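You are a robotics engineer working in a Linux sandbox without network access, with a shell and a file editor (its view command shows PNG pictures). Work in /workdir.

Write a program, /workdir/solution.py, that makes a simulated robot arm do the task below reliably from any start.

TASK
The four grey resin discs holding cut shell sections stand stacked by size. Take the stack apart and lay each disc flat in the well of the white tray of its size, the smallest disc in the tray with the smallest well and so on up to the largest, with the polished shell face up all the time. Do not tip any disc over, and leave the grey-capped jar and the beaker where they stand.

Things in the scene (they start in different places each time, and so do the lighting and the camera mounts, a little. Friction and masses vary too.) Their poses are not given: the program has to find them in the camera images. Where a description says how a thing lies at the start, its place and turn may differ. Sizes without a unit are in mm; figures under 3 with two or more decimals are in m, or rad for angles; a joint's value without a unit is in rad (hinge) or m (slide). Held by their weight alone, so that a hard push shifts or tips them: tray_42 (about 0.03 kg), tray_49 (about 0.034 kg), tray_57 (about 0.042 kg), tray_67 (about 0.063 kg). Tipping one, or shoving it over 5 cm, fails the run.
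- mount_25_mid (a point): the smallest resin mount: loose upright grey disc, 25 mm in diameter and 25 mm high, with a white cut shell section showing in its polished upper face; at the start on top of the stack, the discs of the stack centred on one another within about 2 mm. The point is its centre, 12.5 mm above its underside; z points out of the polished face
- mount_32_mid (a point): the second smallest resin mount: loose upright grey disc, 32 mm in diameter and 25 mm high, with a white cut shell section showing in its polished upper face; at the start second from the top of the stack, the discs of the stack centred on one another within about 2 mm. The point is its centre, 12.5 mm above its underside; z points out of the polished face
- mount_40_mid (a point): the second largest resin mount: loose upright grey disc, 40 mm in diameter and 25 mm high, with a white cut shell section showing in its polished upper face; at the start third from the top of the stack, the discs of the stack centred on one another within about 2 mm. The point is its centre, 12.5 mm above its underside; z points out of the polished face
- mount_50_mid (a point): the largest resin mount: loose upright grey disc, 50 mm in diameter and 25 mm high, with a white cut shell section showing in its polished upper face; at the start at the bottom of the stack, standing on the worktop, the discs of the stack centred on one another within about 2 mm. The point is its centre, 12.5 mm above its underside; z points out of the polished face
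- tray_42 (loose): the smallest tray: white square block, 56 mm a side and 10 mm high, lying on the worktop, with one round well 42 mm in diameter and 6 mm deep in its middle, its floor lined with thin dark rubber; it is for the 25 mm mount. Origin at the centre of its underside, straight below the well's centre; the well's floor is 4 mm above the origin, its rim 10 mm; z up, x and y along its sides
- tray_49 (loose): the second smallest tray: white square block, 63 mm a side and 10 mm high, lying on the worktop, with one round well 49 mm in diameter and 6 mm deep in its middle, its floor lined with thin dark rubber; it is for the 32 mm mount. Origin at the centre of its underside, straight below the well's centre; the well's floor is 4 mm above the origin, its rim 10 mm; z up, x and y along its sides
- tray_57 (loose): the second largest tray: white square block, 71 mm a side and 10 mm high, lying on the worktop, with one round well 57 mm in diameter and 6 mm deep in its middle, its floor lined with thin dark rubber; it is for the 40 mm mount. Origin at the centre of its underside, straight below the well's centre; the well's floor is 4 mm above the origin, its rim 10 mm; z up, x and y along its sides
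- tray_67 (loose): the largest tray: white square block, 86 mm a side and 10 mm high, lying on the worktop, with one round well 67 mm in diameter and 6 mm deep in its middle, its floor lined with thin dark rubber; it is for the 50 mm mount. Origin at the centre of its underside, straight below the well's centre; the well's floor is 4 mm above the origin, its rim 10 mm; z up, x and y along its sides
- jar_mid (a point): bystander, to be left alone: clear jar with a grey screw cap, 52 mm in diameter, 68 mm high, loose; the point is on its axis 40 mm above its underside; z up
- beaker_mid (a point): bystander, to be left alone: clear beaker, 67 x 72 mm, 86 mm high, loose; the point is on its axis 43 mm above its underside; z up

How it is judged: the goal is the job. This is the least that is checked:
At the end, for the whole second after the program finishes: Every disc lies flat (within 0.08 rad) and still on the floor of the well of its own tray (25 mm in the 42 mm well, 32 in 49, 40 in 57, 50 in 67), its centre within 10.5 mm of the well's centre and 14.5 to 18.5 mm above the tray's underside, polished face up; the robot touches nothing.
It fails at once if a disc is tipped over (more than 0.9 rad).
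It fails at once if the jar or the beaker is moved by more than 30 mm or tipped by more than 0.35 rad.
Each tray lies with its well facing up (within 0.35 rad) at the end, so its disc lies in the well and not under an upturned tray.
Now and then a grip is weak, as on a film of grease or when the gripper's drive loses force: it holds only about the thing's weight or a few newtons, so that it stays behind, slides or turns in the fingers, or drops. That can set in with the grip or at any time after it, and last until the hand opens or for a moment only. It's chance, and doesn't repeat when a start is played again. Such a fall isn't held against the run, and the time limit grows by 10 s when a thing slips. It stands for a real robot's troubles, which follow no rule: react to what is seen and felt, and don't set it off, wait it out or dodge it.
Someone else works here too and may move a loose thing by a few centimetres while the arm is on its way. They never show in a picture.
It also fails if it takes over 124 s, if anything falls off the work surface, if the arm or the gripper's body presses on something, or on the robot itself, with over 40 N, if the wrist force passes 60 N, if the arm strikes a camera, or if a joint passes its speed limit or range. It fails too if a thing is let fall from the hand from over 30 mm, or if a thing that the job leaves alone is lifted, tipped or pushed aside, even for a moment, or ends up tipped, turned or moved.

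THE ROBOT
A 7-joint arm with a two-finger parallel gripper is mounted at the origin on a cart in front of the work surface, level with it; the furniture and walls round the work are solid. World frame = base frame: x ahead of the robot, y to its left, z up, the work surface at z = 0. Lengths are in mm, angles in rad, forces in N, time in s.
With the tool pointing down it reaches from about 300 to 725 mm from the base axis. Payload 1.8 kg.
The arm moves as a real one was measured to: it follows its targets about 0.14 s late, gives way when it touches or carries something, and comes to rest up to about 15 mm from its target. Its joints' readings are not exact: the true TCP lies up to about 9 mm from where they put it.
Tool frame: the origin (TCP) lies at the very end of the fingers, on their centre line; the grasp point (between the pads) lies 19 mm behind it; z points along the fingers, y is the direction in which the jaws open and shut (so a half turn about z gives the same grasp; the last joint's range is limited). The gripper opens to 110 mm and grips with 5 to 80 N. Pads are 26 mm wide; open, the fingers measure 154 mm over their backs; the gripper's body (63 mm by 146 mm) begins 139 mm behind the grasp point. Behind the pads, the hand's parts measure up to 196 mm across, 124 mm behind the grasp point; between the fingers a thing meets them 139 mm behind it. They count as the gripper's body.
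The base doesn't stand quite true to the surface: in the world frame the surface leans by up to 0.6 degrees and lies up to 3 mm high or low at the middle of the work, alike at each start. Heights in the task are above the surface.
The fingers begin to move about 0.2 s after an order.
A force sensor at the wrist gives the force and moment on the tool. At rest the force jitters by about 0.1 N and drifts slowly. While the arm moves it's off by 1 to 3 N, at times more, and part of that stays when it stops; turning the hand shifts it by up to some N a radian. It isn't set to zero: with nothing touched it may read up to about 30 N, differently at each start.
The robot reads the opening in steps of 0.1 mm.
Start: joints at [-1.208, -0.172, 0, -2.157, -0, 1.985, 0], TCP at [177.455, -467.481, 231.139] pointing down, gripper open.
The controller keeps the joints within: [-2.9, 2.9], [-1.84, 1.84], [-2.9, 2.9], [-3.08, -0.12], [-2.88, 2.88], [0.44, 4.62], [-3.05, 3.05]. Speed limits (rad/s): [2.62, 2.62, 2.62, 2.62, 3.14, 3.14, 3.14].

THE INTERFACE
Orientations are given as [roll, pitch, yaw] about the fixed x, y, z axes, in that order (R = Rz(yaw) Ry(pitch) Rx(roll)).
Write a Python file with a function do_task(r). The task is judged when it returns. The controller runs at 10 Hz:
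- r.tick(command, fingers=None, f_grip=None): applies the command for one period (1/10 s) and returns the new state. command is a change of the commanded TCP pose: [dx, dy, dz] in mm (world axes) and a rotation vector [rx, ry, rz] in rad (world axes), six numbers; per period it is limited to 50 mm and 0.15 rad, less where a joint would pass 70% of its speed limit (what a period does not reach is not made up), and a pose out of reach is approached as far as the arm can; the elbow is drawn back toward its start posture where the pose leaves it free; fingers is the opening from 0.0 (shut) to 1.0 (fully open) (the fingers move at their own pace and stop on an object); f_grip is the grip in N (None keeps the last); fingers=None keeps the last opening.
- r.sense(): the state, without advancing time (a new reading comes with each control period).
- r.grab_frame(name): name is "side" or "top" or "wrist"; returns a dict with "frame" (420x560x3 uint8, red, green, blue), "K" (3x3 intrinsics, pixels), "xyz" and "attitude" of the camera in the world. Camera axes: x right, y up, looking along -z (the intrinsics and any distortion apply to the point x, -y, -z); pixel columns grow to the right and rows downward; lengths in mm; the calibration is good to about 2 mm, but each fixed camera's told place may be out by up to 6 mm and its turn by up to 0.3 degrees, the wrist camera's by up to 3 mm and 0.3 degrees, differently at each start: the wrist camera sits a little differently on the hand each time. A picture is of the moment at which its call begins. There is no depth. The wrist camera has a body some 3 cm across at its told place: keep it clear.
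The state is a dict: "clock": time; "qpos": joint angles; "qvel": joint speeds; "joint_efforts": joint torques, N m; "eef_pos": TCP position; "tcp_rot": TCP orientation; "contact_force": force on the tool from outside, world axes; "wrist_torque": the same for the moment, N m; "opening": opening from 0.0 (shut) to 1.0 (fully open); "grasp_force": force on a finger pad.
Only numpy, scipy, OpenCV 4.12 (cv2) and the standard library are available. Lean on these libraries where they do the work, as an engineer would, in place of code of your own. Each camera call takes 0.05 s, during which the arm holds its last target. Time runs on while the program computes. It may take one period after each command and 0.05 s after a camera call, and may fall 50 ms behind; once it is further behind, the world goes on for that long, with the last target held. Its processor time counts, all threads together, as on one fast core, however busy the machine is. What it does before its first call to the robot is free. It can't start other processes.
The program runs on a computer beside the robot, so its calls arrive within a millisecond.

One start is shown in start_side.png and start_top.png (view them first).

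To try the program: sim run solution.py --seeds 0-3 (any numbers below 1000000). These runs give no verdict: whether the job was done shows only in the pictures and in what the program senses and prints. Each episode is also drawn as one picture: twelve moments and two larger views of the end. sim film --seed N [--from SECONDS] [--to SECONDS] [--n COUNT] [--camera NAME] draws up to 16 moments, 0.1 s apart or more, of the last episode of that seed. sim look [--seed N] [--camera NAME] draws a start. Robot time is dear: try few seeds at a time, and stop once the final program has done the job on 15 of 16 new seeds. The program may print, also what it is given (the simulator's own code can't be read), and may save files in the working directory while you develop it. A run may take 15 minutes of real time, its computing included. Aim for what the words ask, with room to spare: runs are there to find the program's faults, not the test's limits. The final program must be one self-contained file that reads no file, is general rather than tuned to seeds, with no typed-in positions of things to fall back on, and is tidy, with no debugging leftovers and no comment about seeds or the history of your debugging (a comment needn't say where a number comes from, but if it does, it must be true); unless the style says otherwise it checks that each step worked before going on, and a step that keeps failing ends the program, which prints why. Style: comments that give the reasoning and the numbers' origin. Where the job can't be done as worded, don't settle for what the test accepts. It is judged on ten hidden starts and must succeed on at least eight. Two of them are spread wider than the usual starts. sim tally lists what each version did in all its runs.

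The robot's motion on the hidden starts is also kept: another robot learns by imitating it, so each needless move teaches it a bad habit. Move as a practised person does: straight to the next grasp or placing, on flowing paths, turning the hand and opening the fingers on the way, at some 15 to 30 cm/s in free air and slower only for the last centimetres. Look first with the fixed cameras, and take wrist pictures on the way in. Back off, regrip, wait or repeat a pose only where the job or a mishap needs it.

View /workdir/start_side.png

View /workdir/start_top.png

```bash
cd /workdir; ls -la; sim --help; sim run --help; sim look --help; sim film --help; python3 -c "import sys,numpy,scipy,cv2;print(sys.version,numpy.__version__,scipy.__version__,cv2.__version__)"; nproc
```

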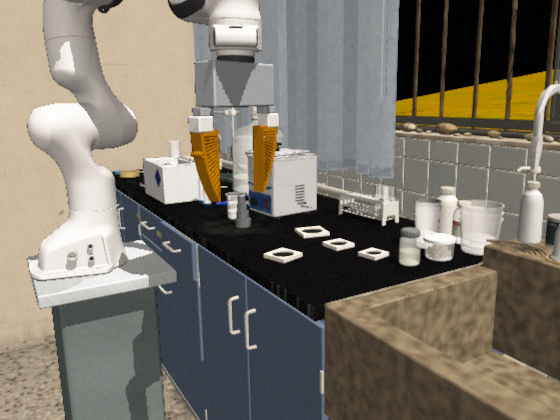

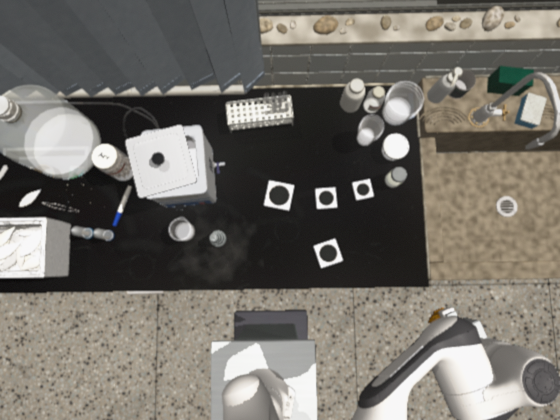

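```text
total 724
drwxr-xr-x  3 agent agent   4096 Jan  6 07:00 .
drwxr-xr-x 23 root  root    4096 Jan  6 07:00 ..
drwxr-xr-x  2 agent agent   4096 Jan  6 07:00 pics
-rw-r--r--  1 agent agent 383582 Jan  1  1970 start_side.png
-rw-r--r--  1 agent agent 340248 Jan  1  1970 start_top.png
usage: sim [-h] {run,look,film,tally} ...

positional arguments:
  {run,look,film,tally}

options:
  -h, --help            show this help message and exit
usage: sim run [-h] [--seeds SEEDS] [--film] program

positional arguments:
  program

options:
  -h, --help     show this help message and exit
  --seeds SEEDS
  --film
usage: sim look [-h] [--seed SEED] [--camera CAMERA]

options:
  -h, --help       show this help message and exit
  --seed SEED
  --camera CAMERA
usage: sim film [-h] [--seed SEED] [--from START] [--to STOP] [--n N]
                [--camera CAMERA]

options:
  -h, --help       show this help message and exit
  --seed SEED
  --from START
  --to STOP
  --n N
  --camera CAMERA
3.13.15 (main, Aug  5 2026, 12:25:43) [GCC 15.3.0] 2.3.5 1.16.1 4.12.0
4
```

```bash
cd /workdir; mkdir -p d; cat > probe.py <<'E'
import numpy as np, pickle, os, time
def do_task(r):
    s=r.sense()
    o={n:r.grab_frame(n) for n in ("top","side","wrist")}
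    o['s']=s
    k=len([f for f in os.listdir('d') if f.startswith('p')])
    pickle.dump(o,open('d/p%d_%d.pkl'%(k,os.getpid()),'wb'))
    print(k,s)
    for n in ("top","side","wrist"): print(n,{a:b for a,b in o[n].items() if a!='frame'})
E
sim run probe.py --seeds 0-0; ls d pics
```

```text
seed 0: ran (1.45 s)
  peaks (forces smoothed over 0.04 s; joint_speed as a share of its limit): {'wrist_N': 0.05, 'joint_speed': 0.0}
  printed:
    0 {'clock': 0.0, 'qpos': array([-1.20800424e+00, -1.72450914e-01,  3.30926136e-05, -2.15722368e+00,
           -1.44906952e-07,  1.98513283e+00,  8.32961979e-06]), 'qvel': array([-0.00374252, -0.00107345, -0.00328684,  0.00066739,  0.00168737,
            0.00593288,  0.00030896]), 'joint_efforts': array([-2.08960422e-01, -2.70199341e+01, -3.88673831e-01,  2.50704726e+01,
            7.10439816e-01,  2.62491125e+00, -2.10854871e-02]), 'eef_pos': array([ 177.43128636, -467.37980754,  231.26725218]), 'tcp_rot': array([ 3.14158685e+00, -3.60061124e-04, -1.20797991e+00]), 'contact_force': array([ 2.40748389,  4.57538373, -7.66046312]), 'wrist_torque': array([ 0.14561836, -0.01096361,  0.0378545 ]), 'grasp_force': 0.0, 'opening': 1.0004343891402716}
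    top {'K': array([[436.57935505,   0.        , 276.41308822],
           [  0.        , 436.57935505, 207.90968788],
           [  0.        ,   0.        ,   1.        ]]), 'xyz': array([ 376.75236251,  -30.93622028, 1386.06143911]), 'attitude': array([ 1.23851420e-01, -1.55492231e-03, -1.56815472e+00])}
    side {'K': array([[502.47467782,   0.        , 290.18732483],
           [  0.        , 502.47467782, 207.91488675],
           [  0.        ,   0.        ,   1.        ]]), 'xyz': array([ -195.09177577, -1273.86686495,   398.43997771]), 'attitude': array([ 1.35055948,  0.01614554, -0.53795   ])}
    wrist {'K': array([[411.91710021,   0.        , 283.98781909],
           [  0.        , 411.91710021, 217.29678099],
           [  0.        ,   0.        ,   1.        ]]), 'xyz': array([ 219.86603667, -534.00335637,  452.48291094]), 'attitude': array([-2.36376090e-01,  5.01682559e-04, -2.77859523e+00])}
1 run
d:
p0_863.pkl

pics:
```

```bash
cd /workdir; rm d/*; sed -i '/print/d; /for n in ("top","side","wrist"): /d' probe.py; sim run probe.py --seeds 0-15 | tail -3; ls -tr d; ls pics
```

```text
seed 15: ran (1.45 s)
  peaks (forces smoothed over 0.04 s; joint_speed as a share of its limit): {'wrist_N': 0.05, 'joint_speed': 0.0}
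16 run
p0_895.pkl
p1_897.pkl
p2_900.pkl
p3_899.pkl
p4_908.pkl
p5_934.pkl
p6_931.pkl
p7_937.pkl
p8_955.pkl
p9_966.pkl
p10_969.pkl
p11_963.pkl
p12_987.pkl
p13_995.pkl
p14_998.pkl
p15_1001.pkl
```

```bash
cd /workdir; cat > mont.py <<'E'
import pickle,glob,cv2,numpy as np
fs=sorted(glob.glob('d/p*'),key=lambda f:int(f[3:].split('_')[0]))
O=[pickle.load(open(f,'rb')) for f in fs]
def m(ims,n): return np.vstack([np.hstack(ims[i:i+n]) for i in range(0,len(ims),n)])[...,::-1]
cv2.imwrite('m_top.png',m([cv2.resize(o['top']['frame'][90:310,130:450],None,fx=1.5,fy=1.5,interpolation=cv2.INTER_CUBIC) for o in O],4))
cv2.imwrite('m_side.png',m([cv2.resize(o['side']['frame'][130:320,170:490],None,fx=1.5,fy=1.5,interpolation=cv2.INTER_CUBIC) for o in O],4))
cv2.imwrite('m_w.png',m([o['wrist']['frame'] for o in O[:4]],2))
for o in O: print(o['top']['xyz'].round(),o['top']['attitude'].round(3),o['top']['K'][0].round(),o['side']['xyz'].round(),o['wrist']['xyz'].round(1),o['wrist']['attitude'].round(3),o['wrist']['K'][0].round())
print(O[0]['top'].keys())
E
python3 mont.py
```

View /workdir/m_top.png

View /workdir/m_side.png

View /workdir/m_w.png

```text
[ 377.  -31. 1386.] [ 0.124 -0.002 -1.568] [437.   0. 276.] [ -195. -1274.   398.] [ 219.9 -534.   452.5] [-2.360e-01  1.000e-03 -2.779e+00] [412.   0. 284.]
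[ 377.  -42. 1382.] [ 0.099 -0.004 -1.59 ] [437.   0. 276.] [ -178. -1269.   422.] [ 219.9 -534.   452.5] [-2.360e-01  1.000e-03 -2.779e+00] [412.   0. 284.]
[ 378.  -50. 1405.] [ 0.107  0.004 -1.583] [437.   0. 276.] [ -196. -1276.   413.] [ 219.9 -534.   452.5] [-2.360e-01  1.000e-03 -2.779e+00] [412.   0. 284.]
[ 363.  -49. 1410.] [ 0.12   0.007 -1.6  ] [437.   0. 276.] [ -173. -1274.   417.] [ 219.9 -534.   452.5] [-2.360e-01  1.000e-03 -2.779e+00] [412.   0. 284.]
[ 379.  -43. 1378.] [ 0.126 -0.004 -1.604] [437.   0. 276.] [ -189. -1268.   422.] [ 219.9 -534.   452.5] [-2.360e-01  1.000e-03 -2.779e+00] [412.   0. 284.]
[ 361.  -62. 1409.] [ 0.117  0.002 -1.547] [437.   0. 276.] [ -192. -1279.   423.] [ 219.9 -534.   452.5] [-2.360e-01  1.000e-03 -2.779e+00] [412.   0. 284.]
[ 353.  -43. 1408.] [ 1.320e-01 -1.000e-03 -1.591e+00] [437.   0. 276.] [ -167. -1279.   408.] [ 219.9 -534.   452.5] [-2.360e-01  1.000e-03 -2.779e+00] [412.   0. 284.]
[ 378.  -33. 1378.] [ 0.107 -0.025 -1.587] [437.   0. 276.] [ -193. -1293.   393.] [ 219.9 -534.   452.5] [-2.360e-01  1.000e-03 -2.779e+00] [412.   0. 284.]
[ 352.  -37. 1400.] [ 0.136 -0.01  -1.6  ] [437.   0. 276.] [ -167. -1266.   416.] [ 219.9 -534.   452.5] [-2.360e-01  1.000e-03 -2.779e+00] [412.   0. 284.]
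[ 366.  -47. 1412.] [ 0.117 -0.01  -1.6  ] [437.   0. 276.] [ -180. -1254.   398.] [ 219.9 -534.   452.5] [-2.360e-01  1.000e-03 -2.779e+00] [412.   0. 284.]
[ 354.  -45. 1379.] [ 0.142 -0.    -1.561] [437.   0. 276.] [ -190. -1277.   404.] [ 219.9 -534.   452.5] [-2.360e-01  1.000e-03 -2.779e+00] [412.   0. 284.]
[ 351.  -48. 1405.] [ 0.135  0.013 -1.56 ] [437.   0. 276.] [ -176. -1294.   406.] [ 219.9 -534.   452.5] [-2.360e-01  1.000e-03 -2.779e+00] [412.   0. 284.]
[ 358.  -51. 1411.] [ 0.127 -0.003 -1.547] [437.   0. 276.] [ -172. -1285.   418.] [ 219.9 -534.   452.5] [-2.360e-01  1.000e-03 -2.779e+00] [412.   0. 284.]
[ 377.  -57. 1388.] [ 0.105  0.017 -1.59 ] [437.   0. 276.] [ -168. -1292.   403.] [ 219.9 -534.   452.5] [-2.360e-01  1.000e-03 -2.779e+00] [412.   0. 284.]
[ 353.  -47. 1379.] [ 0.143  0.009 -1.593] [437.   0. 276.] [ -162. -1260.   403.] [ 219.9 -534.   452.5] [-2.360e-01  1.000e-03 -2.779e+00] [412.   0. 284.]
[ 357.  -59. 1379.] [ 0.129  0.017 -1.576] [437.   0. 276.] [ -163. -1291.   416.] [ 219.9 -534.   452.5] [-2.360e-01  1.000e-03 -2.779e+00] [412.   0. 284.]
dict_keys(['frame', 'K', 'xyz', 'attitude'])
```

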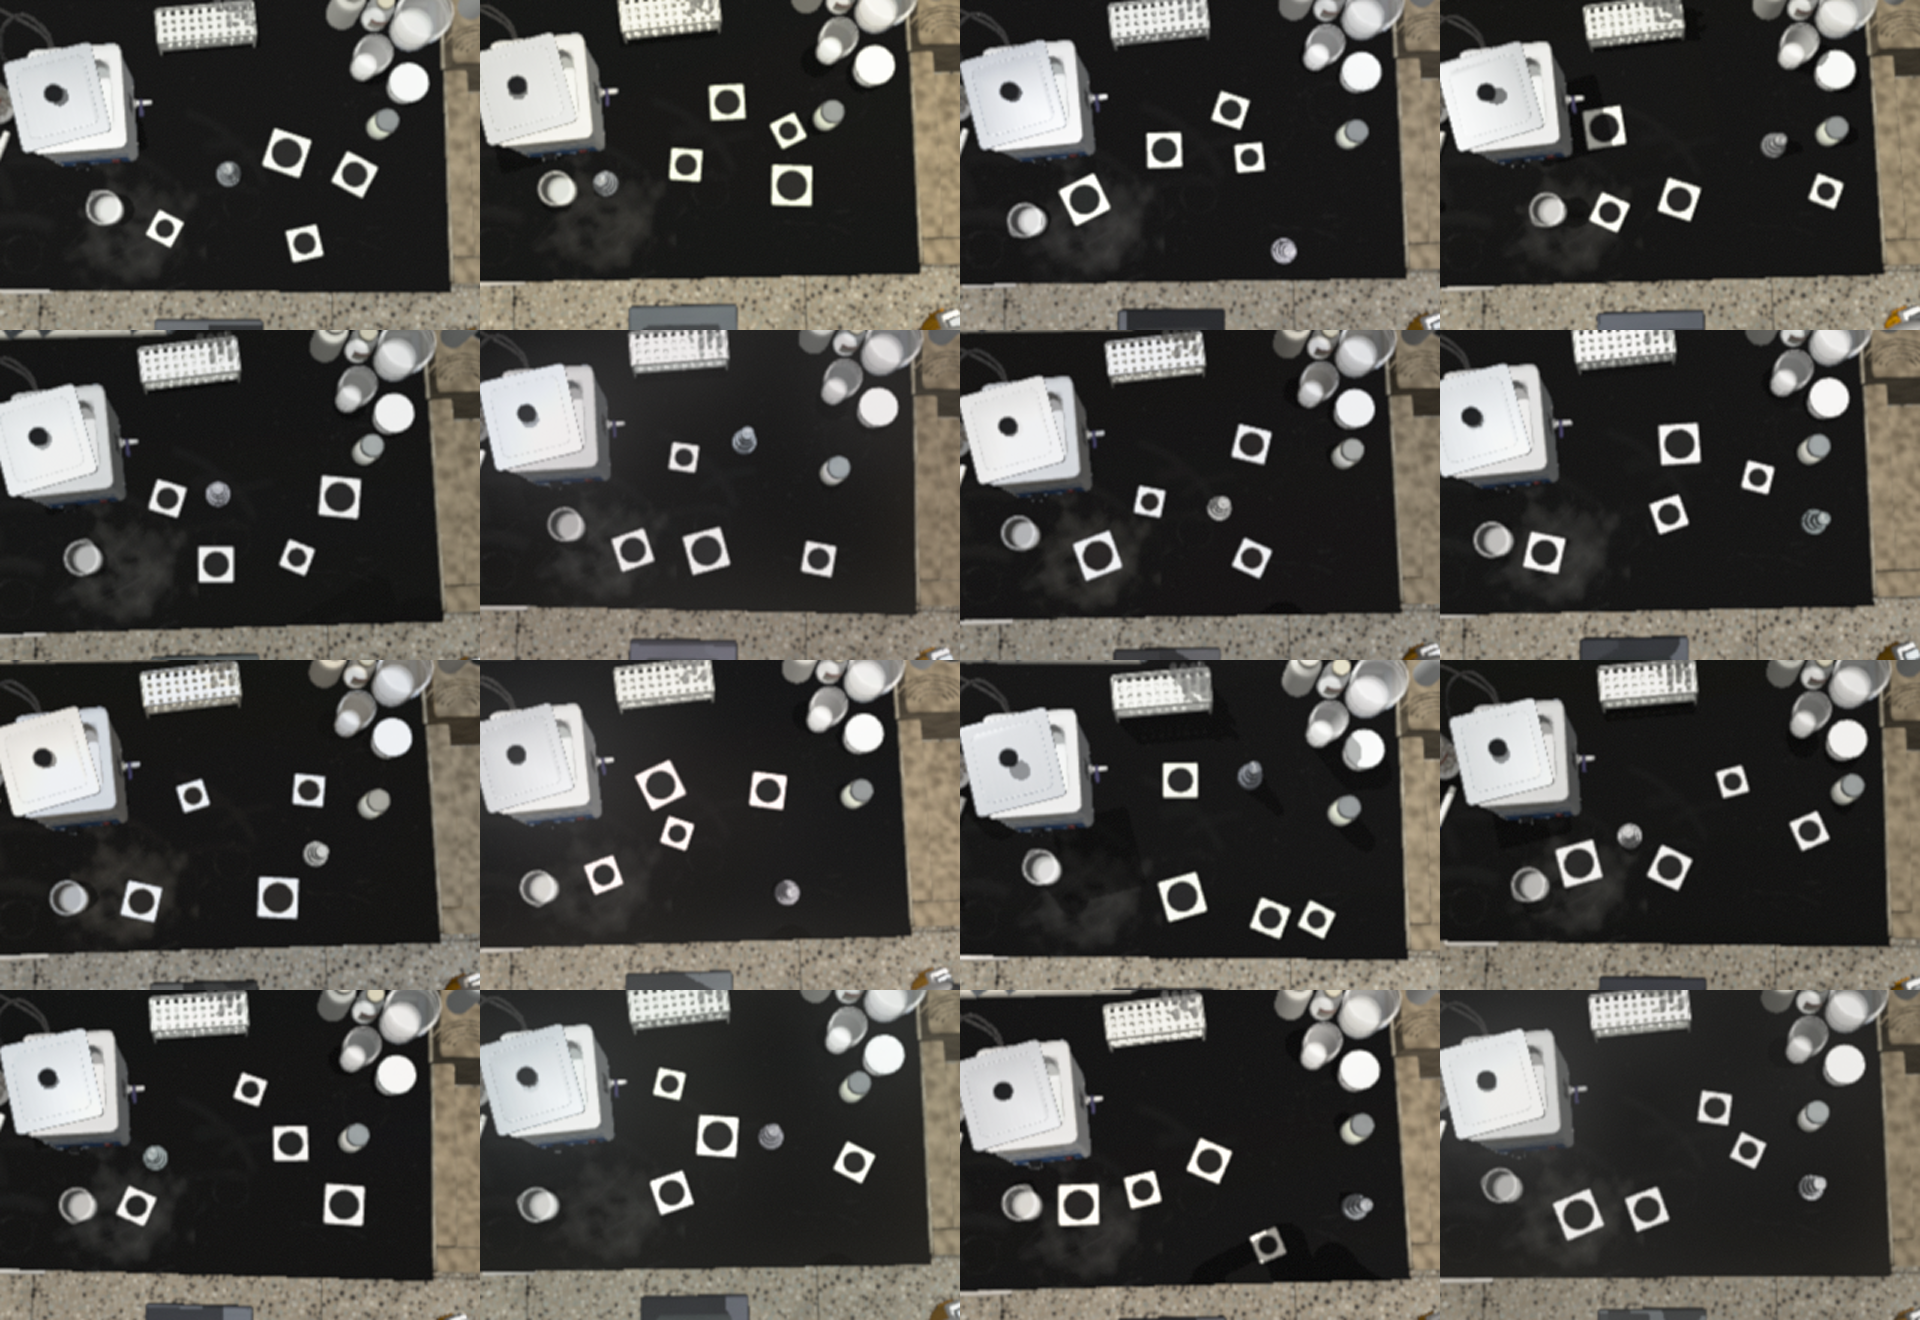

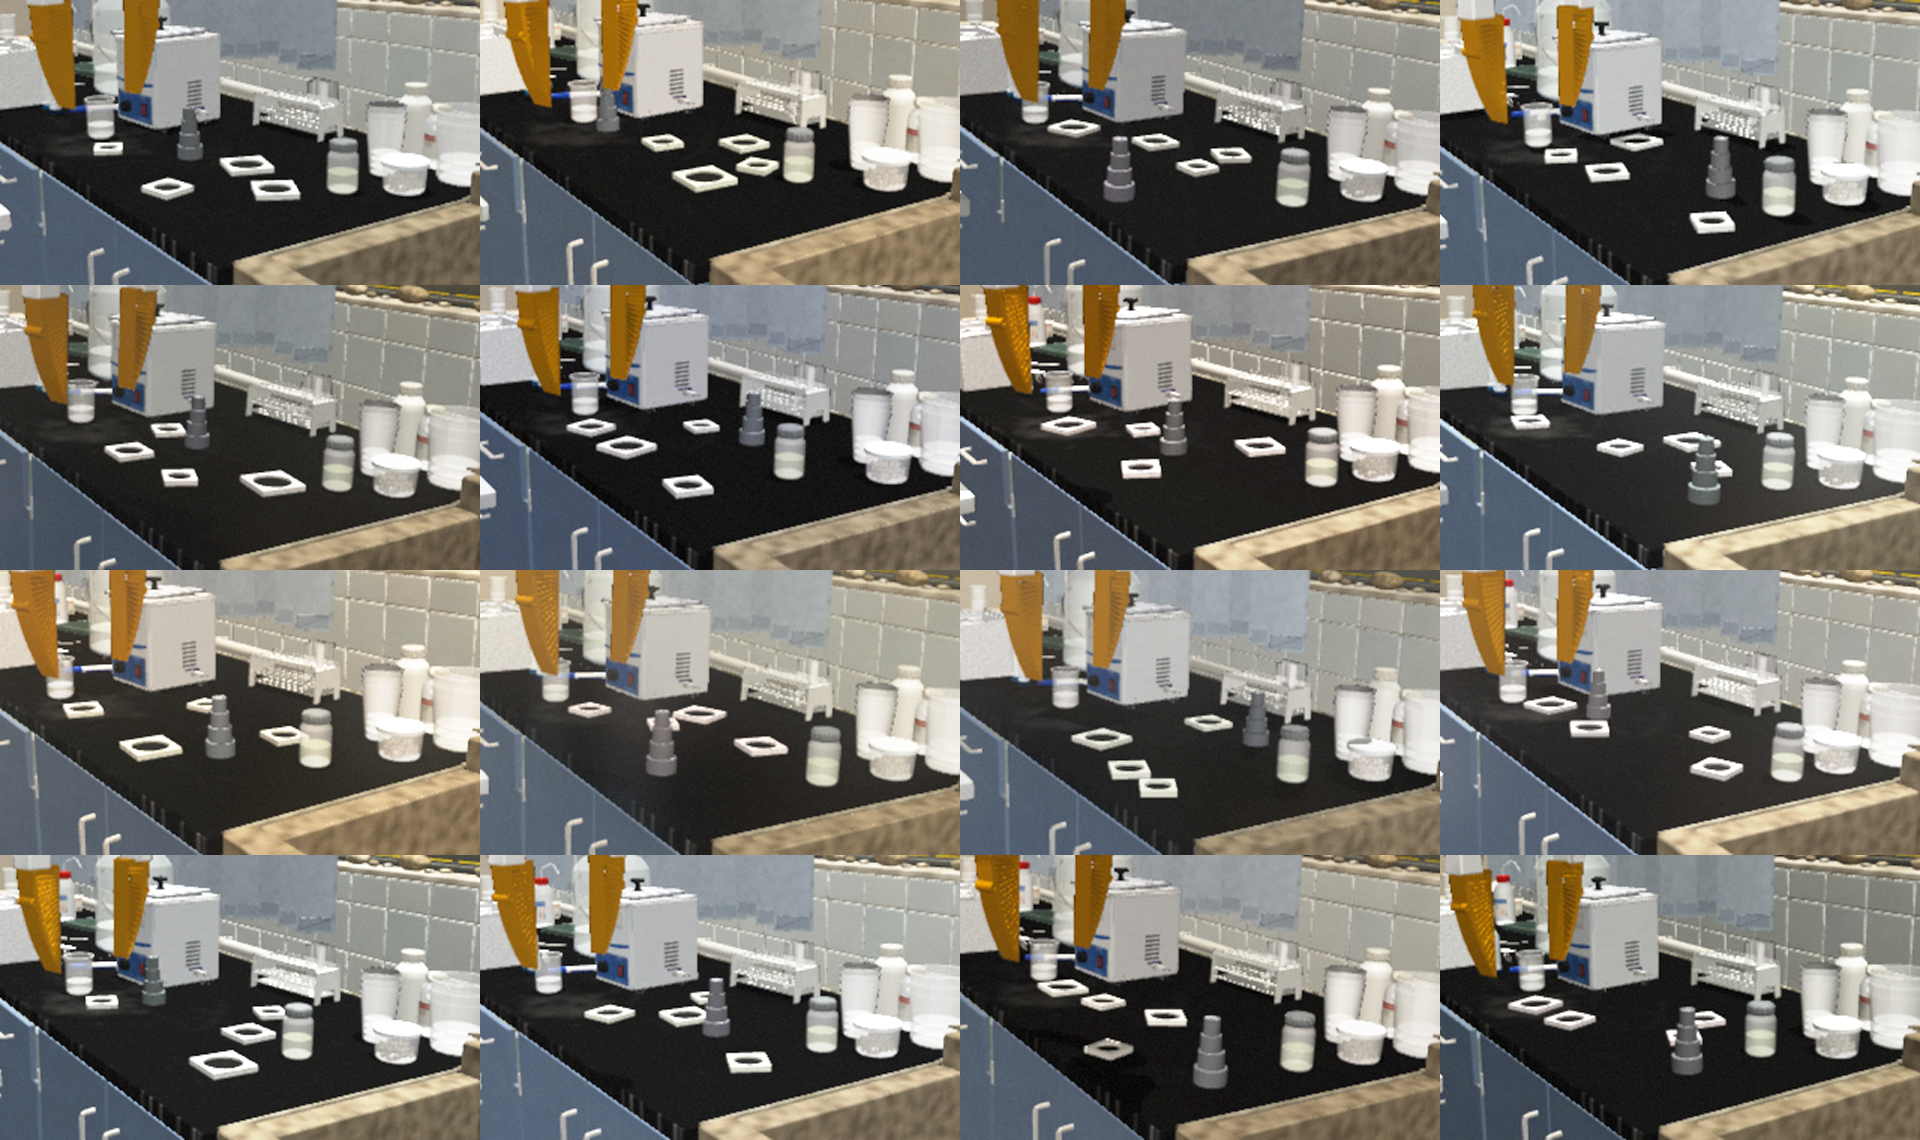

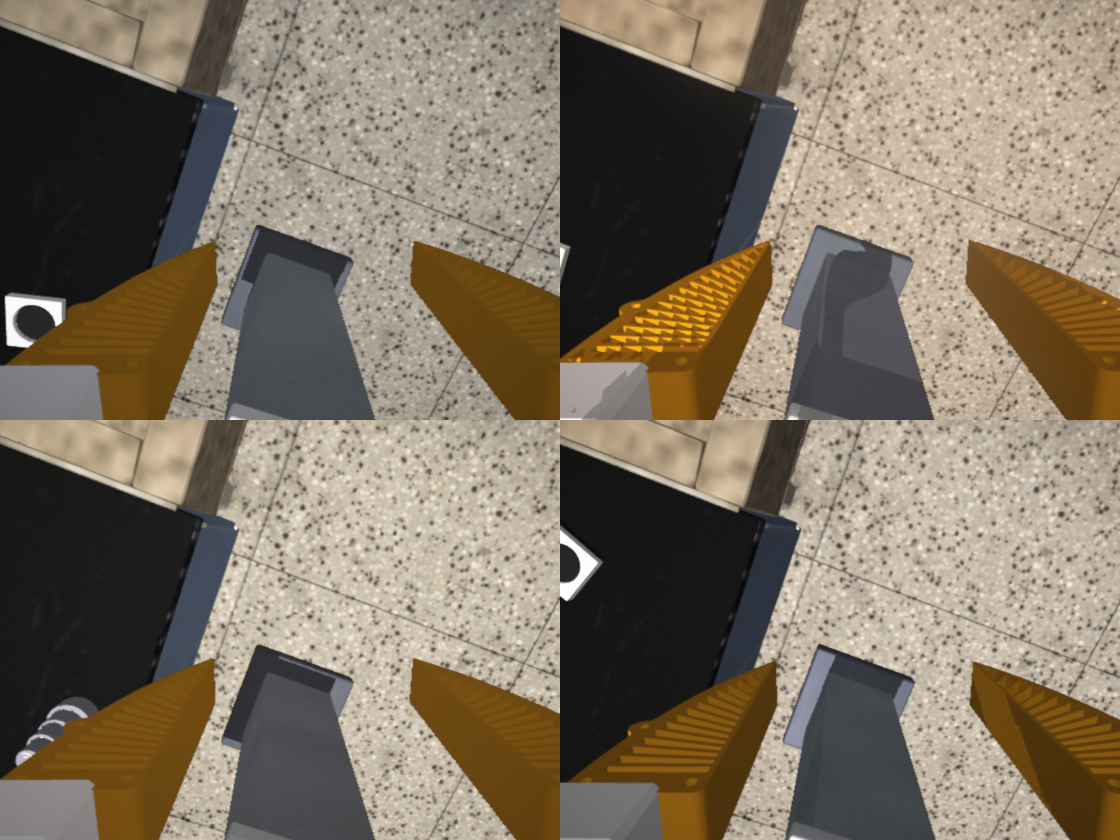

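```bash
cd /workdir; cat > com.py <<'E'
import pickle,glob,cv2,numpy as np
from scipy.spatial.transform import Rotation as Rot
np.set_printoptions(suppress=True,precision=2,linewidth=170)
fs=sorted(glob.glob('d/p*'),key=lambda f:int(f[3:].split('_')[0]))
O=[pickle.load(open(f,'rb')) for f in fs]
def m(ims,n):
    ims=list(ims)
    while len(ims)%n: ims.append(ims[0]*0)
    return np.ascontiguousarray(np.vstack([np.hstack(ims[i:i+n]) for i in range(0,len(ims),n)])[...,::-1])
def proj(c,P):
    R=Rot.from_euler('xyz',c['attitude']).as_matrix()*[1,-1,-1]
    q=(np.asarray(P,float)-c['xyz'])@R@c['K'].T
    return q[...,:2]/q[...,2:]
E
cat > a.py <<'E'
from com import *
X,Y=np.meshgrid(np.arange(900,250,-1.),np.arange(500,-500,-1.),indexing='ij')
P=np.stack([X,Y,0*X],-1)
ims=[cv2.remap(o['top']['frame'],proj(o['top'],P).astype('f4'),None,cv2.INTER_CUBIC) for o in O]
a=np.max(ims,0); b=ims[3].copy()
b=(255*(b/255)**.6).astype('u1')
for im in (a,b):
  for x in range(300,900,100): cv2.line(im,(0,900-x),(1000,900-x),(255,0,0)); cv2.putText(im,str(x),(0,900-x),0,.5,(255,255,0))
  for y in range(-400,500,100): cv2.line(im,(500-y,0),(500-y,650),(255,0,0)); cv2.putText(im,str(y),(500-y,640),0,.5,(255,255,0))
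cv2.imwrite('a.png',m([a,b],1))
cv2.imwrite('b.png',m([cv2.resize(o['wrist']['frame'][220:320,180:450],None,fx=3,fy=3,interpolation=cv2.INTER_NEAREST) for o in O[:8]],2))
E
python3 a.py
```

View /workdir/a.png

View /workdir/b.png

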